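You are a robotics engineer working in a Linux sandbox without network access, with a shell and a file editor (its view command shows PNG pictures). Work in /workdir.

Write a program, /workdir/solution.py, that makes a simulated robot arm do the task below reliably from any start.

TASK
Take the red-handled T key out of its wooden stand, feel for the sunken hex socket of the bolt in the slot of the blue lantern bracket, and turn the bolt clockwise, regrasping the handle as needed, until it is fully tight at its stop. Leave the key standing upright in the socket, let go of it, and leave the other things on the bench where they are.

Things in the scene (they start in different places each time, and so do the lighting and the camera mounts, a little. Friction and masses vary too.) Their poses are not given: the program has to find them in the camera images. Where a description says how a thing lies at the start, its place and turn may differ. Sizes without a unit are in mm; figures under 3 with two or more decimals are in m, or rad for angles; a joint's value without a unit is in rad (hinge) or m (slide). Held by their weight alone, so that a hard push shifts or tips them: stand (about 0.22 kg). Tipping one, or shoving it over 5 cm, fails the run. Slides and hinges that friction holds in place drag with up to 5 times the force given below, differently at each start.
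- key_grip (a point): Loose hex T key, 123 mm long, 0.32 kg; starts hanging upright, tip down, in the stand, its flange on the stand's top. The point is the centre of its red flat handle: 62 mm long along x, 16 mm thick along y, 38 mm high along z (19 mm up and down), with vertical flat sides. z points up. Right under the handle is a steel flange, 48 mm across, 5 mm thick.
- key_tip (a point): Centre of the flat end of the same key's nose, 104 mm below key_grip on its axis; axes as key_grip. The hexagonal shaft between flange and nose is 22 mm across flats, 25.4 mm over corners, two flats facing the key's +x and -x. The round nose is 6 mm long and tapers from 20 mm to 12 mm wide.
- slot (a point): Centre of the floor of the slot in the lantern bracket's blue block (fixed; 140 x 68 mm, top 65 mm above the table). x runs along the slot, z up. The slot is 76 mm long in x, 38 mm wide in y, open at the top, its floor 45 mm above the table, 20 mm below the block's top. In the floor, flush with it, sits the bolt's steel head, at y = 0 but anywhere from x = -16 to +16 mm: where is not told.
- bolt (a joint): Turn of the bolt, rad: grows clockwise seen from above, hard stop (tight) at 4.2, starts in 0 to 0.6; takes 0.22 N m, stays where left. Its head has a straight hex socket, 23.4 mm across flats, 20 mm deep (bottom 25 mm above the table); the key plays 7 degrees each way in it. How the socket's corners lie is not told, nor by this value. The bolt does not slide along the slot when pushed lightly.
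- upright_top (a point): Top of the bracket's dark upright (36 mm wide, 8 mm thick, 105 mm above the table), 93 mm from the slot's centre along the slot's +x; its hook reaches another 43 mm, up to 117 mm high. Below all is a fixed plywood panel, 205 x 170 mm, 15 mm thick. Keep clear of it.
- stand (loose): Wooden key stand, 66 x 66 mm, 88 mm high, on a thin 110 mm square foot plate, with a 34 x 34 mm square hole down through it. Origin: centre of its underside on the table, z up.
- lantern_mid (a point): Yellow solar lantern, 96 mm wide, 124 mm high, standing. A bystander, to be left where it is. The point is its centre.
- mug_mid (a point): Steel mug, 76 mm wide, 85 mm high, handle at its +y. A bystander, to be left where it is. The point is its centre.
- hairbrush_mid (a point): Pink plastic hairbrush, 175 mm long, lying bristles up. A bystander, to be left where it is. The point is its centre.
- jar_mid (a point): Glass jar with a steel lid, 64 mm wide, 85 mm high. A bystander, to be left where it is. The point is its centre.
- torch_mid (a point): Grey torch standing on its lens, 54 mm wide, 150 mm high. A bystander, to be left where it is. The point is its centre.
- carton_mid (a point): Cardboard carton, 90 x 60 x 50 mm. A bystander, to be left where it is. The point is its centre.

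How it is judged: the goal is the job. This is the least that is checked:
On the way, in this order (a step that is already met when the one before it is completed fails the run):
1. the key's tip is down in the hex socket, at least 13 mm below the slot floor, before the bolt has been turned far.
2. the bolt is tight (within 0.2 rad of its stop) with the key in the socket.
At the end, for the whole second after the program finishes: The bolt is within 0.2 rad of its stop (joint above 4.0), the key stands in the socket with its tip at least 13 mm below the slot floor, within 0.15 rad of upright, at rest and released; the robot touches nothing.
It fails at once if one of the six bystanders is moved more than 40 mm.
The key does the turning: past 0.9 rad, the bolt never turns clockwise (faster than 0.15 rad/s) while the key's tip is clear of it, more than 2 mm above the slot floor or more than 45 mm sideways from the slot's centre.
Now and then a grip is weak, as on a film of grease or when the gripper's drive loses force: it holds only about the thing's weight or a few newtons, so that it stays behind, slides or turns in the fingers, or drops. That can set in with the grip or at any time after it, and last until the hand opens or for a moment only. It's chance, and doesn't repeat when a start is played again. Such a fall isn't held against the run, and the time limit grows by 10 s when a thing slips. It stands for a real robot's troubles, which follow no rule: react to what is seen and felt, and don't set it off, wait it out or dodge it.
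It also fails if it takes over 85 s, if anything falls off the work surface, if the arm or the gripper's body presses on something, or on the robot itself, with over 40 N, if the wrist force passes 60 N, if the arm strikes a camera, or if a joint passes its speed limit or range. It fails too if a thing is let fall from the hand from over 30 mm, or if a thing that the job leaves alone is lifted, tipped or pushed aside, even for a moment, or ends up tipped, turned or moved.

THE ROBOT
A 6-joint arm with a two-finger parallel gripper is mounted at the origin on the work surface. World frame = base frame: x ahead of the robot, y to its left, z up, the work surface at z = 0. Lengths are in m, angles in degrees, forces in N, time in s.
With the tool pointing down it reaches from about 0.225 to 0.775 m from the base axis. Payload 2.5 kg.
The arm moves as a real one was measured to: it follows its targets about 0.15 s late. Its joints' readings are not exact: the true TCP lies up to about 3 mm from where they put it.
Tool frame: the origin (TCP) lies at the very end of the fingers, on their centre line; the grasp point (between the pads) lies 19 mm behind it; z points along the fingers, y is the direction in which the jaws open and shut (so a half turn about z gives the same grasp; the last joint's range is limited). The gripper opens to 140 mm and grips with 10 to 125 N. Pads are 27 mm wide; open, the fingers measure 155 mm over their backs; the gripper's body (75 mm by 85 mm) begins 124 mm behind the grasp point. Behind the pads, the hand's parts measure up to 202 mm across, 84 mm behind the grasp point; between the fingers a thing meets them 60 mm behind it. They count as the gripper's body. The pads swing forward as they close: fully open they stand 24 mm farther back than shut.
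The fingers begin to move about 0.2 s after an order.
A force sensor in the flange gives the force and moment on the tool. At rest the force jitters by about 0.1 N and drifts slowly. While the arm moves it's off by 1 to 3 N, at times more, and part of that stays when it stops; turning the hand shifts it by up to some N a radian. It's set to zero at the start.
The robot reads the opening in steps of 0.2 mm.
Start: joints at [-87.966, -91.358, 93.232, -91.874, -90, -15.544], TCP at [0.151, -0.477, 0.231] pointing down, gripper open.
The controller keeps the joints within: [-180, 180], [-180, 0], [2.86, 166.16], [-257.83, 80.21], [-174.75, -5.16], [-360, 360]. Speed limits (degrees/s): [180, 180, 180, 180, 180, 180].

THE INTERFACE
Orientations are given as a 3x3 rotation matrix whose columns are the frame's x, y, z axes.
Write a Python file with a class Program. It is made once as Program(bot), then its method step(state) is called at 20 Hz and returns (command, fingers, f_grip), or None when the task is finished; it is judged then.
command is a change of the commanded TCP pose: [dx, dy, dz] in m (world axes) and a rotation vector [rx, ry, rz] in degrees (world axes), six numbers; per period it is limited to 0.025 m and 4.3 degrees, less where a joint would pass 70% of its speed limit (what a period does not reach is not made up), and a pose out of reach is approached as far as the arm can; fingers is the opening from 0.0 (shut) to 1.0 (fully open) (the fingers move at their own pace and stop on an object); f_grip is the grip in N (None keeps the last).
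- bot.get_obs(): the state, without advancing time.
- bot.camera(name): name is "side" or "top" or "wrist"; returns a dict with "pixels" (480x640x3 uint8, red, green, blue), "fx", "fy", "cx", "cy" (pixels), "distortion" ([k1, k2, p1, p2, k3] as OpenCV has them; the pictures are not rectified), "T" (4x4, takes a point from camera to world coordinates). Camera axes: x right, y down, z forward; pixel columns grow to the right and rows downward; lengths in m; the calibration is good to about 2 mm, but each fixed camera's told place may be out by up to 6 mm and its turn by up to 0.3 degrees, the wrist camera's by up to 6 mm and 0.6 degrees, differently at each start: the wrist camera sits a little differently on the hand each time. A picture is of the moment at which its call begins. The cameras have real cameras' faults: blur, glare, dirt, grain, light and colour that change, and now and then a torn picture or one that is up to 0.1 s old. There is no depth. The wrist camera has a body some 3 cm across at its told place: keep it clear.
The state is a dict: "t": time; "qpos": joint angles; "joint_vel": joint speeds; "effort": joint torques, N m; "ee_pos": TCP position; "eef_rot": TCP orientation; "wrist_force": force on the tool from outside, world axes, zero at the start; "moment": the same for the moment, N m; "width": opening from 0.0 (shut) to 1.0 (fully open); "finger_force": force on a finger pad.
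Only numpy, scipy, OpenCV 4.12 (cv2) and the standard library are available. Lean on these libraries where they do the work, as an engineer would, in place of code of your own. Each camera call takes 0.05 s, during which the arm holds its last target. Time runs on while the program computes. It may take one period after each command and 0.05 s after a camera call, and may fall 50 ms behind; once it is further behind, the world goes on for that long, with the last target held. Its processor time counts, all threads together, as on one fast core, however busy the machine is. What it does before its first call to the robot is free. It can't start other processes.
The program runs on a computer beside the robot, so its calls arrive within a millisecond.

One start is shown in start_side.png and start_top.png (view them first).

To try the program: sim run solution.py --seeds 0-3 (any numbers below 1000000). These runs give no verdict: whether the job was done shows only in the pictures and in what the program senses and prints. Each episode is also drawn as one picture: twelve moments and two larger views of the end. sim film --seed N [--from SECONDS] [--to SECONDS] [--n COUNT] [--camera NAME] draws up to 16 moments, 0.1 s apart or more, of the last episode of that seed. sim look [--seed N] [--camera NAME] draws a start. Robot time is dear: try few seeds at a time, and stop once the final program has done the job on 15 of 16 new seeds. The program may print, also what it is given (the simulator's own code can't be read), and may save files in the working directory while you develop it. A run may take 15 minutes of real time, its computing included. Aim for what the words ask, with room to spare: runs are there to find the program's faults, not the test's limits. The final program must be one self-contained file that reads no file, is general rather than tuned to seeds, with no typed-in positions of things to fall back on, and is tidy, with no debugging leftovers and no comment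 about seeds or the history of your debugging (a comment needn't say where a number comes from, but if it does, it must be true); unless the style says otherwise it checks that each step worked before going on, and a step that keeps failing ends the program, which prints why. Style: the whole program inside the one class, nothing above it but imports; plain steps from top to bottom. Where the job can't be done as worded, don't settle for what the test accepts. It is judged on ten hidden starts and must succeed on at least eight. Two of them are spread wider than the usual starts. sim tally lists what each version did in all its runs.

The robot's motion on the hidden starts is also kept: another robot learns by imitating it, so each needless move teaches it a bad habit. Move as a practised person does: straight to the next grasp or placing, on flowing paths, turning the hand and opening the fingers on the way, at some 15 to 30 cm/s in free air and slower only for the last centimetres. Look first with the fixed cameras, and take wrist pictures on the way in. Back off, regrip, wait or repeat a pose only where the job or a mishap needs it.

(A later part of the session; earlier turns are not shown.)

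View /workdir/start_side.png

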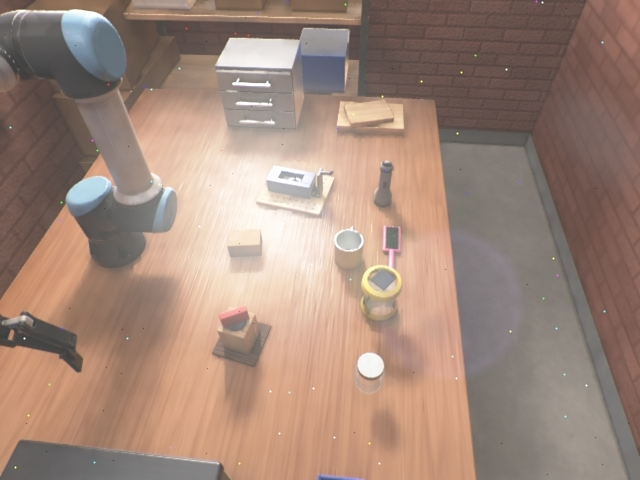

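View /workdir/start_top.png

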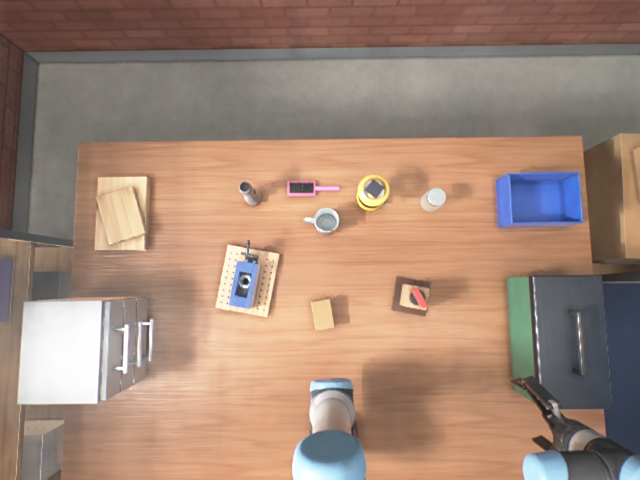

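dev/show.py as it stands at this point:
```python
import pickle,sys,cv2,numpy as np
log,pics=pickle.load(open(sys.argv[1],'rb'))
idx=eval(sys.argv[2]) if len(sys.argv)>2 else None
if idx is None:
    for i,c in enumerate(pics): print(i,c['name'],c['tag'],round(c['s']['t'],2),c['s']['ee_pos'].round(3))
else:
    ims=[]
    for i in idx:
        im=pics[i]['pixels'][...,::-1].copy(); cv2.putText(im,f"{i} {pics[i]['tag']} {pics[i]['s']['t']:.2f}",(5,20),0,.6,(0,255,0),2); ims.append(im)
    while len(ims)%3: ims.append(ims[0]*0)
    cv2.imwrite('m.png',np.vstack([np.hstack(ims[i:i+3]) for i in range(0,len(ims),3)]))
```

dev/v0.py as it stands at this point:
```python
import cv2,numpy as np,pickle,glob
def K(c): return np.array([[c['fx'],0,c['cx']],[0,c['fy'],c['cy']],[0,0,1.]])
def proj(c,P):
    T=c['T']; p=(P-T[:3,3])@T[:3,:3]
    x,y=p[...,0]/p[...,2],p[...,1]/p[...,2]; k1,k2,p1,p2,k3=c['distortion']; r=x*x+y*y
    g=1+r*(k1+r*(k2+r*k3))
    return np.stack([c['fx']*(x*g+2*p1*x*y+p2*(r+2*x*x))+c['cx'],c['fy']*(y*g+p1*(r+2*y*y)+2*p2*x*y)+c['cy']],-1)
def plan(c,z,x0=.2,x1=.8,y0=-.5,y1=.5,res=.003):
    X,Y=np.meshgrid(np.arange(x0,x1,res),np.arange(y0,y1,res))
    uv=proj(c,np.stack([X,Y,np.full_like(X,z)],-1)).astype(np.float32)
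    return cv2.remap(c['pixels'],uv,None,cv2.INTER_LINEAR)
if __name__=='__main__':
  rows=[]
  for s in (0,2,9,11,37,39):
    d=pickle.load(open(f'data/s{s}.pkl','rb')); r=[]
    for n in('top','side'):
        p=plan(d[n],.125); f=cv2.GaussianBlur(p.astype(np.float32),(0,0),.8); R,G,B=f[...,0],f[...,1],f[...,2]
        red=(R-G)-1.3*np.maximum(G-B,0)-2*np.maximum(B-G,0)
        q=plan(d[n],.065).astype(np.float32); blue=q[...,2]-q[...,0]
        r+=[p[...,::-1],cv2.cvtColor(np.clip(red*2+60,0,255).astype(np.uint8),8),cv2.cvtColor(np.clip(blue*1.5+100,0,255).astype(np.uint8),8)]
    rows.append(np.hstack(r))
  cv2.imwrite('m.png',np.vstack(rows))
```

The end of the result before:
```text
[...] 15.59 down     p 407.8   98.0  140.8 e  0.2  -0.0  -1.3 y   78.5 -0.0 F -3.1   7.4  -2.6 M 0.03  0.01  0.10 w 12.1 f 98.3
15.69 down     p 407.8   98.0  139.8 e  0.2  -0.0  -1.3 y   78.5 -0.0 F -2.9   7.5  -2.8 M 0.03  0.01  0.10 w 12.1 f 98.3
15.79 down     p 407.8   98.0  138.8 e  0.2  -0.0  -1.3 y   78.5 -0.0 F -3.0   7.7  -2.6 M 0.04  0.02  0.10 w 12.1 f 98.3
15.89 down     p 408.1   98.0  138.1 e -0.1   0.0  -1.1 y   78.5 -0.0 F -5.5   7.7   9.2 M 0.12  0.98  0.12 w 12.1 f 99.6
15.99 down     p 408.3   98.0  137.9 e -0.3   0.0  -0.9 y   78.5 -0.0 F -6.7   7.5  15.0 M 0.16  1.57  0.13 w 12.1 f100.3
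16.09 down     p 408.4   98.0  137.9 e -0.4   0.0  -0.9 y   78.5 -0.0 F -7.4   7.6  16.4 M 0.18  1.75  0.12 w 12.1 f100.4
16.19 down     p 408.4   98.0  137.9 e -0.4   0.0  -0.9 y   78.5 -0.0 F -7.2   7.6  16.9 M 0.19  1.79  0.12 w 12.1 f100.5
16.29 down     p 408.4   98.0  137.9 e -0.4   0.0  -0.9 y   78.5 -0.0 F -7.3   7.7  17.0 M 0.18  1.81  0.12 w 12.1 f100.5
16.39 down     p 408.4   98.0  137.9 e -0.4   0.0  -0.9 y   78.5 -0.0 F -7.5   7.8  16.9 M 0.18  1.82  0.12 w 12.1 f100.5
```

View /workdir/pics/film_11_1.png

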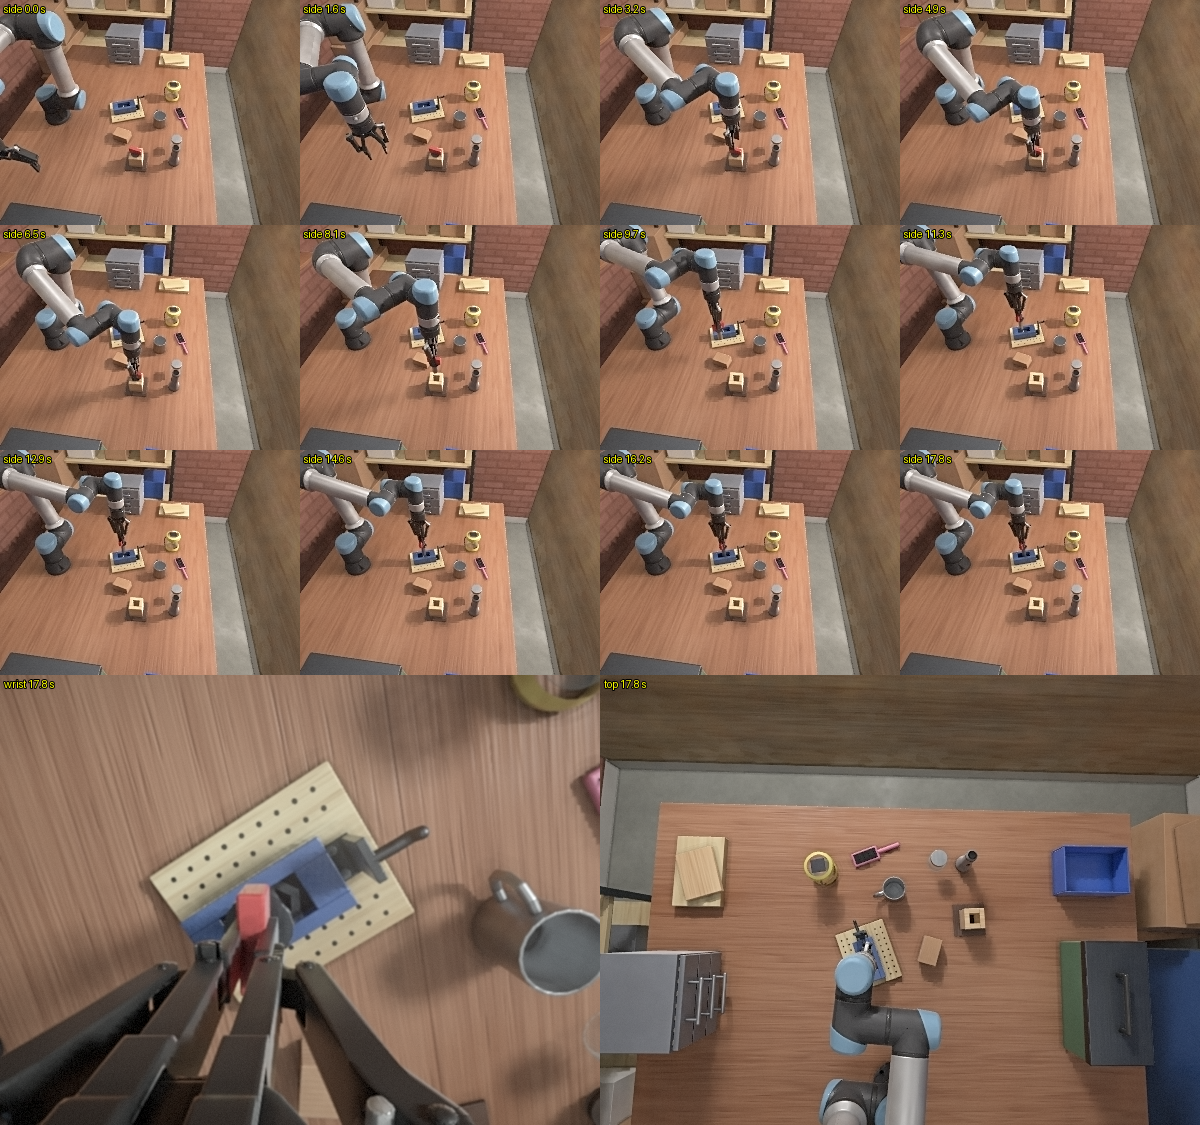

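```bash
cd /workdir; python dev/show.py data/e1.pkl "[8,10,12,14,17,19,20,21,33,35,38,42]"
```

View /workdir/m.png

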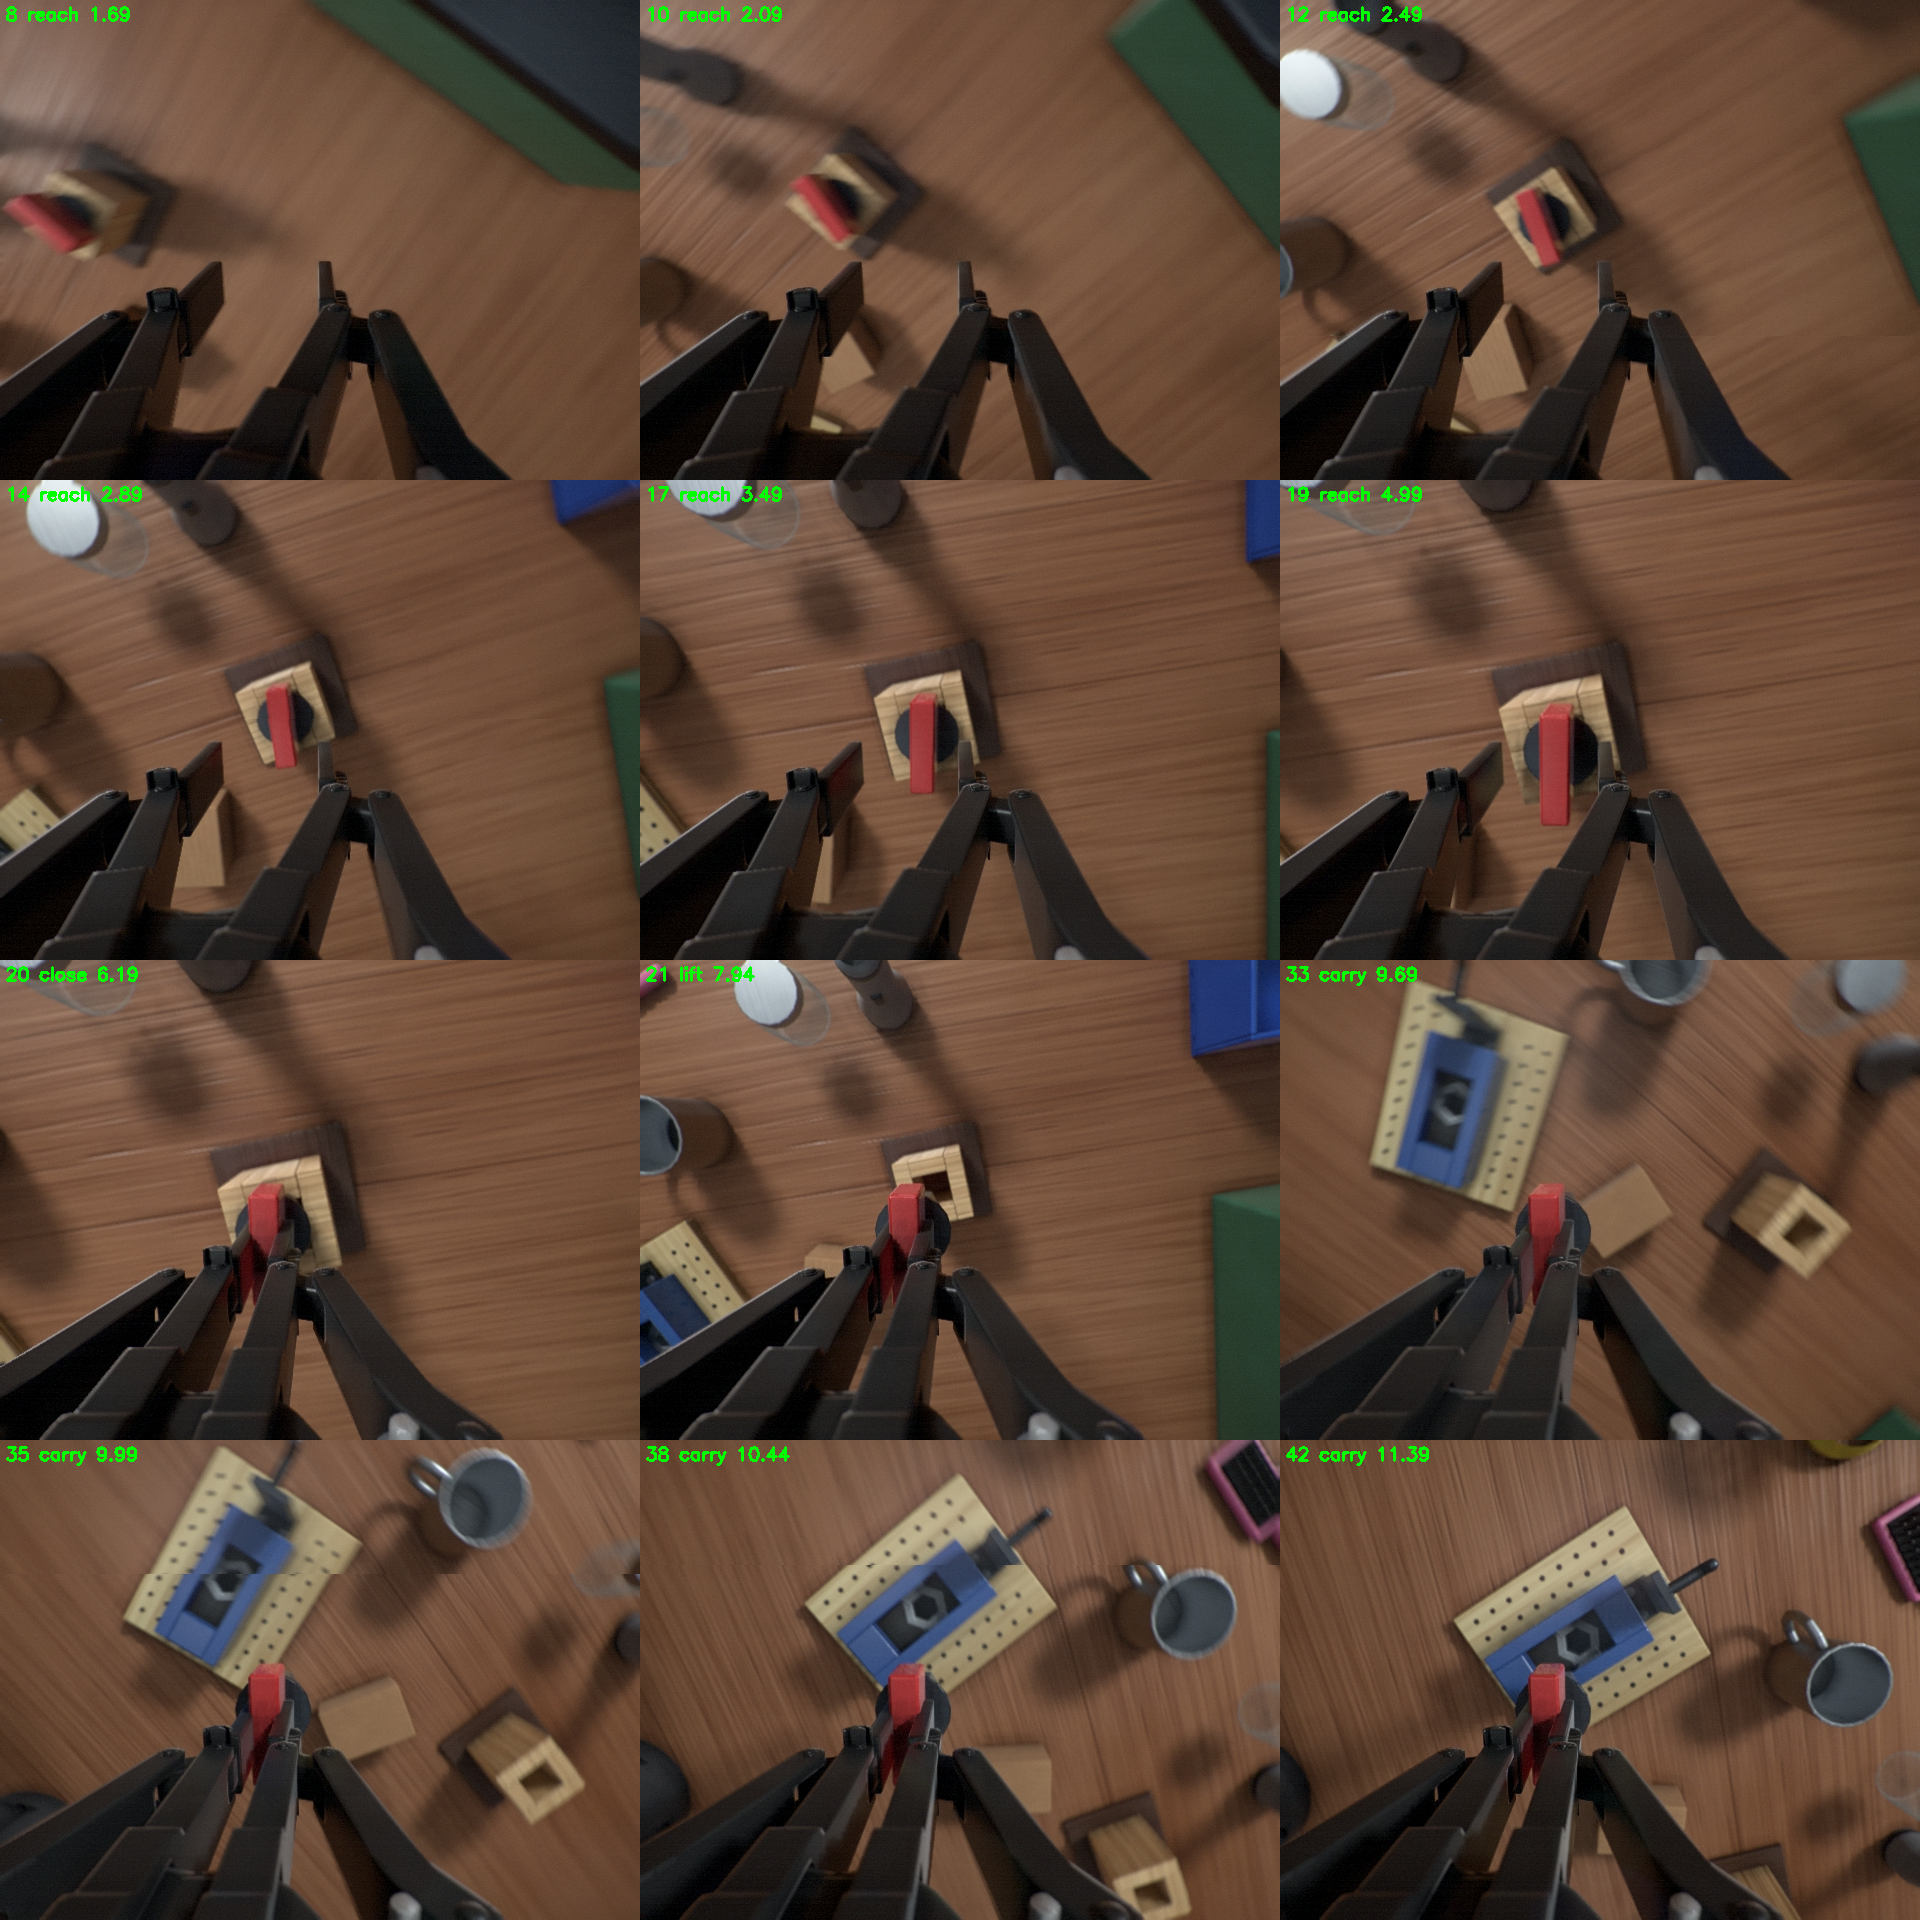

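```bash
cd /workdir; sed -e "/self.tag='over'/,\$d" dev/ex1.py > dev/ex2.py; for s in 2 11 18 37; do sim run dev/ex2.py --seeds $s | head -4; cp data/last.pkl data/e$s.pkl; done
cat > dev/v2.py <<'E'
import pickle,cv2,numpy as np
from v0 import proj,plan
rows=[]
for s in (1,2,11,18,37):
    log,pics=pickle.load(open(f'data/e{s}.pkl','rb')); k,b=pics[0]['found']
    cs=[c for c in pics if c['tag']=='carry'][-11:]
    rows.append(np.hstack([plan(c,.045,b[1]-.045,b[1]+.0449,b[2]-.045,b[2]+.0449,.0005)[...,::-1] for c in cs]))
for s in (1,2,11,18,37):
    log,pics=pickle.load(open(f'data/e{s}.pkl','rb')); b,k=pics[0]['found']
    cs=[c for c in pics if c['tag']=='reach'][-11:]
    rows.append(np.hstack([plan(c,.131,b[1]-.045,b[1]+.0449,b[2]-.045,b[2]+.0449,.0005)[...,::-1] for c in cs]))
cv2.imwrite('m.png',np.vstack(rows))
E
python dev/v2.py
```

View /workdir/m.png

```text
seed 2: ran (12.72 s, 0.38 s of it while the program computed)
  peaks (forces smoothed over 0.04 s; joint_speed as a share of its limit): {'wrist_N': 6.39, 'joint_speed': 0.39}
  printed:
    (65.70618438720703, np.float64(0.4980000000000003), np.float64(0.1760000000000006), np.float64(-63.0)) (69.25174713134766, np.float64(0.5610000000000004), np.float64(-0.1569999999999997), np.float64(-18.0))
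seed 11: ran (12.77 s, 0.37 s of it while the program computed)
  peaks (forces smoothed over 0.04 s; joint_speed as a share of its limit): {'wrist_N': 8.84, 'joint_speed': 0.46}
  printed:
    (27.488216400146484, np.float64(0.4380000000000002), np.float64(0.3050000000000007), np.float64(-29.999999999999996)) (64.72624206542969, np.float64(0.4020000000000002), np.float64(-0.2649999999999998), np.float64(-24.000000000000004))
seed 18: ran (12.77 s, 0.32 s of it while the program computed)
  peaks (forces smoothed over 0.04 s; joint_speed as a share of its limit): {'wrist_N': 9.51, 'joint_speed': 0.25}
  printed:
    (64.25237274169922, np.float64(0.36300000000000016), np.float64(-0.30699999999999983), np.float64(6.000000000000001)) (52.50811004638672, np.float64(0.5790000000000004), np.float64(0.1880000000000006), np.float64(-18.0))
seed 37: ran (12.7 s, 0.3 s of it while the program computed)
  peaks (forces smoothed over 0.04 s; joint_speed as a share of its limit): {'wrist_N': 5.19, 'joint_speed': 0.29}
  printed:
    (71.12609100341797, np.float64(0.6120000000000003), np.float64(-0.18999999999999972), np.float64(-33.0)) (64.86565399169922, np.float64(0.5280000000000002), np.float64(0.10400000000000054), np.float64(9.0))
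```

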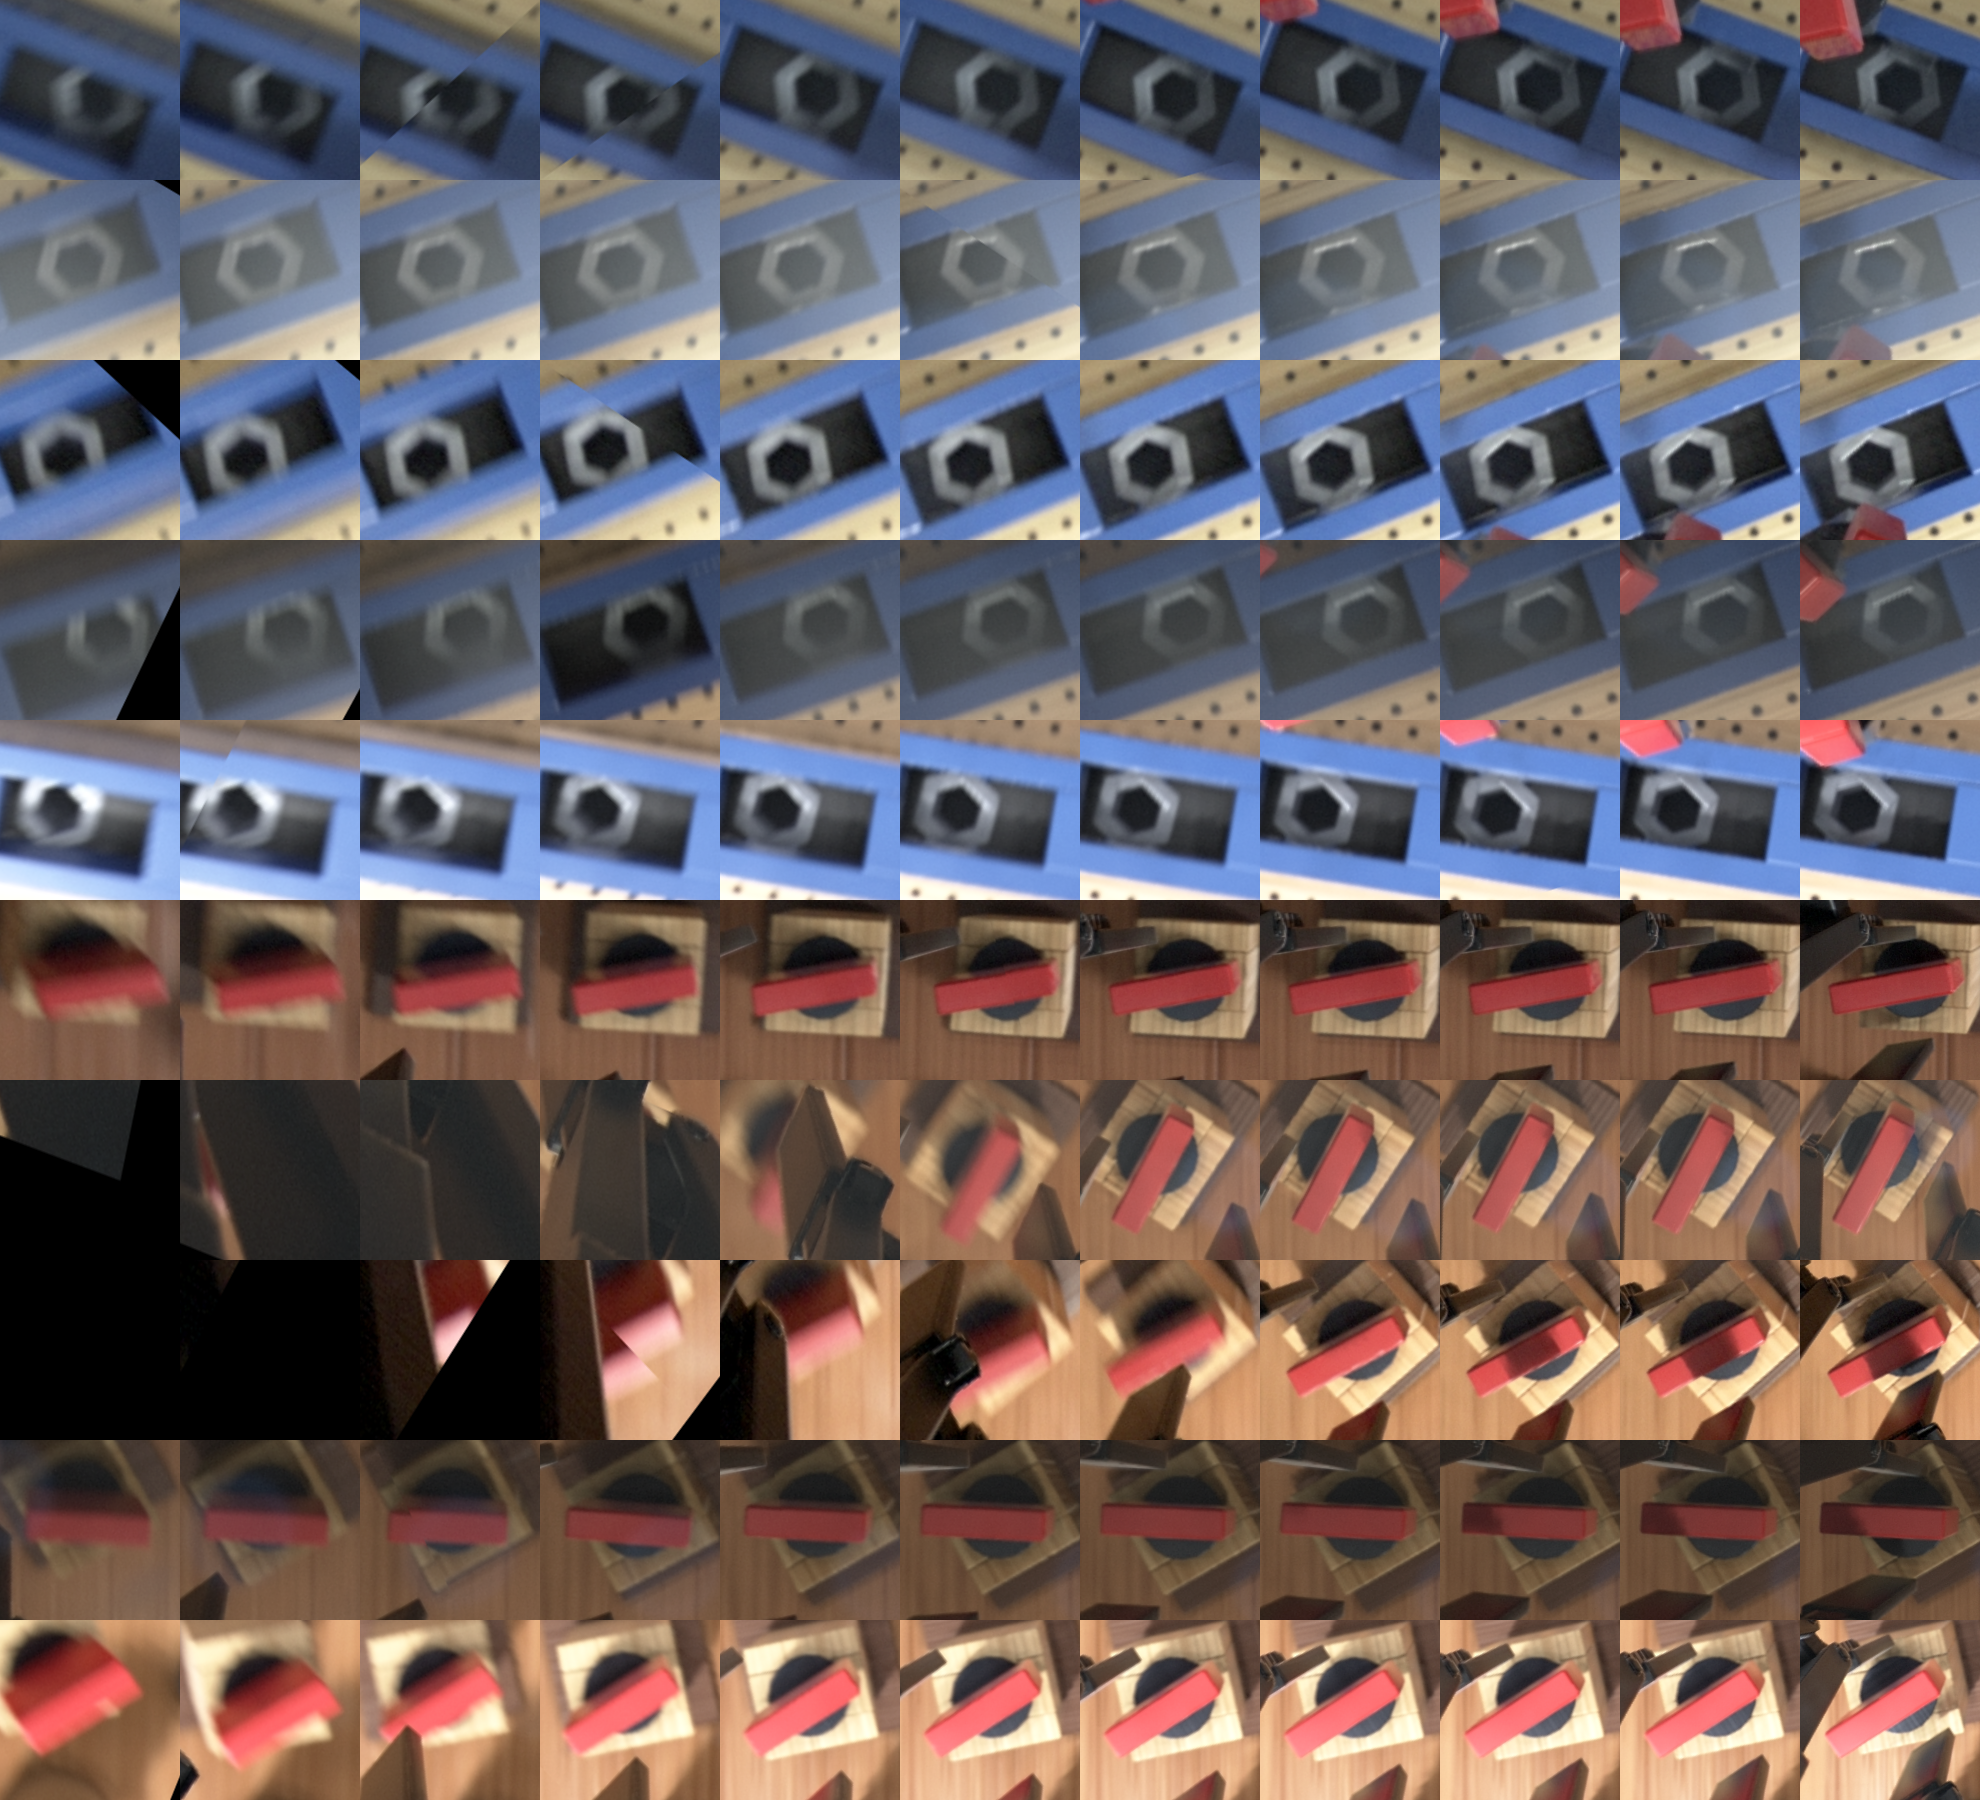

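```bash
cd /workdir; for s in $(seq 0 59); do f=$(sim look --seed $s --camera wrist | cut -d' ' -f2); mv $f looks/wrist_$s.png; done
cat > dev/v3.py <<'E'
import pickle,cv2,numpy as np,itertools,time
from v0 import proj
cv2.setNumThreads(1)
def plan(c,centre,half,res):
    n=round(half/res); g=np.arange(-n,n+1)*res
    X,Y=np.meshgrid(g,g); P=np.dstack([X,Y,0*X])+centre
    return cv2.remap(c['pixels'],proj(c,P).astype(np.float32),None,cv2.INTER_LINEAR,borderMode=cv2.BORDER_REPLICATE).astype(np.float32)
def sil(c,corners,centre,half,res):
    eye=c['T'][:3,3]; ray=corners-eye
    flat=(eye+ray*(centre[2]-eye[2])/ray[:,2:]-centre)[:,:2]
    n=round(half/res); m=np.zeros(((2*n+1)*4,)*2,np.float32)
    cv2.fillConvexPoly(m,cv2.convexHull(np.round(((flat/res+n)*4+1.5)*16).astype(np.int32)),1,shift=4)
    return cv2.resize(m,(2*n+1,)*2,interpolation=cv2.INTER_AREA)
def hp(m,s): return cv2.GaussianBlur(m,(0,0),s)-cv2.GaussianBlur(m,(0,0),2.5*s)
def peak(a,b,c): 
    d=a-2*b+c
    return .5*(a-c)/d if d<0 else 0
def match(m,ts,s):
    m=hp(m,s); r=np.array([cv2.matchTemplate(m,hp(t,s),cv2.TM_CCOEFF_NORMED) for t in ts])
    k,j,i=np.unravel_index(r.argmax(),r.shape); n=r.shape[1]
    di=peak(*r[k,j,i-1:i+2]) if 0<i<n-1 else 0; dj=peak(*r[k,j-1:j+2,i]) if 0<j<n-1 else 0
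    dk=peak(r[k-1].max(),r[k].max(),r[(k+1)%len(ts)].max())
    return np.array([i+di,j+dj])-(n-1)/2,k+dk,r.max()
def box(lo,hi): return np.array(list(itertools.product(*zip(lo,hi))))
def pads(c,s,W=.0125,TH=.007,Z=-.024,G=.07,vis=None):
    R,p=s['eef_rot'],s['ee_pos']; out=[]
    for side in(-1,1):
        tip=p+R@[0,side*G,Z]; cor=p+box([-W,side*G,Z],[W,side*(G+TH),Z-.06])@R.T
        P=plan(c,tip,.032,.0005); t=sil(c,cor,tip,.019,.0005)
        d,_,q=match(-np.log(P[...,0]+20),[t],1.5)
        out+=[*(R[:2,:2].T@d*.5),q]
        if vis is not None:
            im=P.astype(np.uint8)[...,::-1].copy(); im=cv2.resize(im,None,fx=2,fy=2)
            cs,_=cv2.findContours((cv2.resize(t,None,fx=2,fy=2)>.5).astype(np.uint8),0,1)
            cv2.drawContours(im,cs,-1,(0,255,0),1,offset=tuple(np.round((d+26)*2).astype(int).tolist())); vis.append(im)
    return np.array(out)
if __name__=='__main__':
    np.set_printoptions(precision=2,suppress=True,linewidth=150)
    d=pickle.load(open('data/s0.pkl','rb')); s=d['s']
    cs=[dict(d['wrist'],pixels=cv2.imread(f'looks/wrist_{i}.png')[...,::-1].copy()) for i in range(60)]
    for kw in [{},{'W':.0135},{'W':.013},{'W':.012},{'TH':.006},{'TH':.008},{'TH':.005}]:
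        r=np.array([pads(c,s,**kw) for c in cs]); print(kw,np.median(r,0),r.mean(0))
    vis=[]; r=np.array([pads(c,s,vis=vis) for c in cs])
    print(np.c_[np.arange(60),r,r[:,3]-r[:,0],r[:,4]-r[:,1]])
    cv2.imwrite('m.png',np.vstack([np.hstack(vis[i:i+8]) for i in range(0,48,8)]))
E
python dev/v3.py
```

View /workdir/m.png

```text
{} [-0.24 -2.28  0.9   0.    0.26  0.75] [-0.1  -1.84  0.89  0.3   0.08  0.74]
{'W': 0.0135} [-0.79 -2.37  0.82 -0.97  0.37  0.69] [-0.7  -1.92  0.82 -0.67  0.2   0.68]
{'W': 0.013} [-0.5  -2.33  0.87 -0.45  0.34  0.72] [-0.35 -1.9   0.87 -0.17  0.15  0.72]
{'W': 0.012} [ 0.01 -2.23  0.87  0.57  0.11  0.75] [ 0.17 -1.78  0.86  0.77 -0.    0.74]
{'TH': 0.006} [ 0.01 -2.26  0.91  0.41  0.38  0.77] [ 0.15 -1.85  0.9   0.72  0.2   0.77]
{'TH': 0.008} [-0.43 -2.28  0.88 -0.52  0.12  0.67] [-0.29 -1.83  0.87 -0.12 -0.02  0.65]
{'TH': 0.005} [ 0.27 -2.27  0.9   0.94  0.53  0.73] [ 0.39 -1.86  0.89  1.15  0.3   0.73]
[[ 0.   -5.15 -0.97  0.87 -3.33  2.11  0.86  1.81  3.08]
 [ 1.   -3.22 -5.85  0.92 -2.66 -3.61  0.73  0.56  2.24]
 [ 2.   -3.42  0.73  0.91 -4.28  1.68  0.62 -0.86  0.96]
 [ 3.   -1.07 -2.84  0.92 -0.47  1.27  0.65  0.6   4.11]
 [ 4.    1.89  0.69  0.92  2.98 -0.19  0.57  1.09 -0.89]
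 [ 5.    5.52  1.23  0.92  5.24  1.6   0.78 -0.27  0.38]
 [ 6.   -2.5  -1.91  0.89 -0.98  2.99  0.91  1.52  4.9 ]
 [ 7.   -1.49 -3.29  0.93 -0.64 -0.68  0.85  0.85  2.6 ]
 [ 8.   -1.54 -3.33  0.9  -2.09 -1.08  0.79 -0.56  2.24]
 [ 9.   -0.09  0.8   0.92  0.5   3.51  0.82  0.6   2.72]
 [10.   -2.79 -4.14  0.85 -2.26 -4.51  0.73  0.53 -0.37]
 [11.   -4.2   2.27  0.82 -4.01  2.21  0.65  0.19 -0.06]
 [12.    0.31 -4.09  0.92  0.8   0.79  0.67  0.49  4.88]
 [13.   -0.78  1.08  0.89 -0.4   4.52  0.75  0.38  3.44]
 [14.   -2.86 -0.52  0.93 -2.55  1.89  0.78  0.31  2.41]
 [15.   -1.28 -9.16  0.91 -0.8  -4.63  0.6   0.47  4.53]
 [16.   -4.17 -3.28  0.92 -4.32  0.23  0.74 -0.15  3.51]
 [17.    2.92 -3.77  0.93  2.12  0.66  0.9  -0.8   4.43]
 [18.   -5.56 -2.35  0.67 -4.49  2.25  0.77  1.06  4.6 ]
 [19.   -0.63 -4.37  0.88 -1.12 -2.79  0.67 -0.48  1.57]
 [20.   -1.63 -2.54  0.89 -0.64  1.23  0.61  0.99  3.77]
 [21.    1.48 -1.24  0.93  1.7   1.59  0.74  0.22  2.83]
 [22.   -1.98  0.59  0.85 -0.66  0.76  0.92  1.33  0.17]
 [23.   -3.33 -2.68  0.9  -3.23  2.34  0.8   0.1   5.02]
 [24.    4.77 -5.53  0.9   5.91 -4.73  0.76  1.14  0.79]
 [25.   -3.01 -5.88  0.86 -2.07 -3.8   0.65  0.94  2.08]
 [26.   -4.7  -3.42  0.92 -5.49 -0.87  0.8  -0.78  2.55]
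 [27.    1.09  3.85  0.9   1.47  4.13  0.84  0.39  0.28]
 [28.    4.02 -2.71  0.87  3.99 -2.44  0.8  -0.03  0.27]
 [29.   -5.35 -2.21  0.85 -3.5   1.58  0.73  1.84  3.79]
 [30.   -2.65 -0.6   0.82 -1.52 -0.55  0.61  1.12  0.05]
 [31.    3.39  3.43  0.9   2.63  5.93  0.62 -0.76  2.51]
 [32.    0.05 -3.83  0.88 -0.47 -0.01  0.7  -0.52  3.81]
 [33.    6.78 -1.23  0.93  5.93  0.3   0.91 -0.86  1.53]
 [34.   -3.97 -3.34  0.91 -3.65 -1.67  0.84  0.31  1.67]
 [35.   -3.21  1.31  0.87 -1.76  0.3   0.63  1.44 -1.01]
 [36.    1.81  2.01  0.91  2.69  2.15  0.71  0.88  0.14]
 [37.    0.35 -0.65  0.89  0.25 -1.78  0.86 -0.1  -1.13]
 [38.   -4.06 -1.06  0.69 -3.63  2.07  0.65  0.43  3.13]
 [39.    1.82  1.31  0.93  2.69  3.12  0.79  0.87  1.81]
 [40.   -0.38 -3.66  0.89  0.73 -4.91  0.79  1.11 -1.25]
 [41.    1.38 -3.12  0.92  1.36  1.83  0.77 -0.01  4.95]
 [42.   -1.1  -3.54  0.86 -0.08 -1.72  0.61  1.03  1.82]
 [43.    4.51 -1.72  0.92  4.42  0.97  0.7  -0.09  2.69]
 [44.   -3.19 -6.92  0.88 -2.47 -2.3   0.48  0.72  4.62]
 [45.   -2.01 -0.16  0.94 -2.19 -0.27  0.86 -0.17 -0.11]
 [46.    3.2  -2.37  0.9   4.48  0.16  0.62  1.28  2.53]
 [47.    3.44  0.54  0.93  3.33 -0.66  0.85 -0.1  -1.2 ]
 [48.    6.42 -4.21  0.9   6.38 -3.63  0.85 -0.04  0.57]
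 [49.    1.55  0.15  0.92  2.79  2.84  0.76  1.24  2.69]
 [50.    0.56  0.55  0.84  0.08  3.02  0.74 -0.48  2.47]
 [51.    3.35 -1.49  0.91  3.97 -2.87  0.74  0.62 -1.37]
 [52.   -2.63  0.12  0.91 -2.63 -1.41  0.87  0.   -1.52]
 [53.    2.72 -1.33  0.93  2.37 -1.    0.59 -0.35  0.34]
 [54.    1.93 -2.93  0.88  1.61 -3.89  0.77 -0.32 -0.96]
 [55.    1.09 -4.44  0.88  2.44  0.2   0.67  1.35  4.64]
 [56.    5.25  1.63  0.96  5.04  2.1   0.77 -0.22  0.47]
 [57.    1.99 -4.    0.92  2.07  1.16  0.7   0.08  5.16]
 [58.    2.7  -3.22  0.92  3.59 -1.45  0.85  0.89  1.77]
 [59.    1.82 -2.94  0.89  2.57 -1.24  0.61  0.75  1.7 ]]
```

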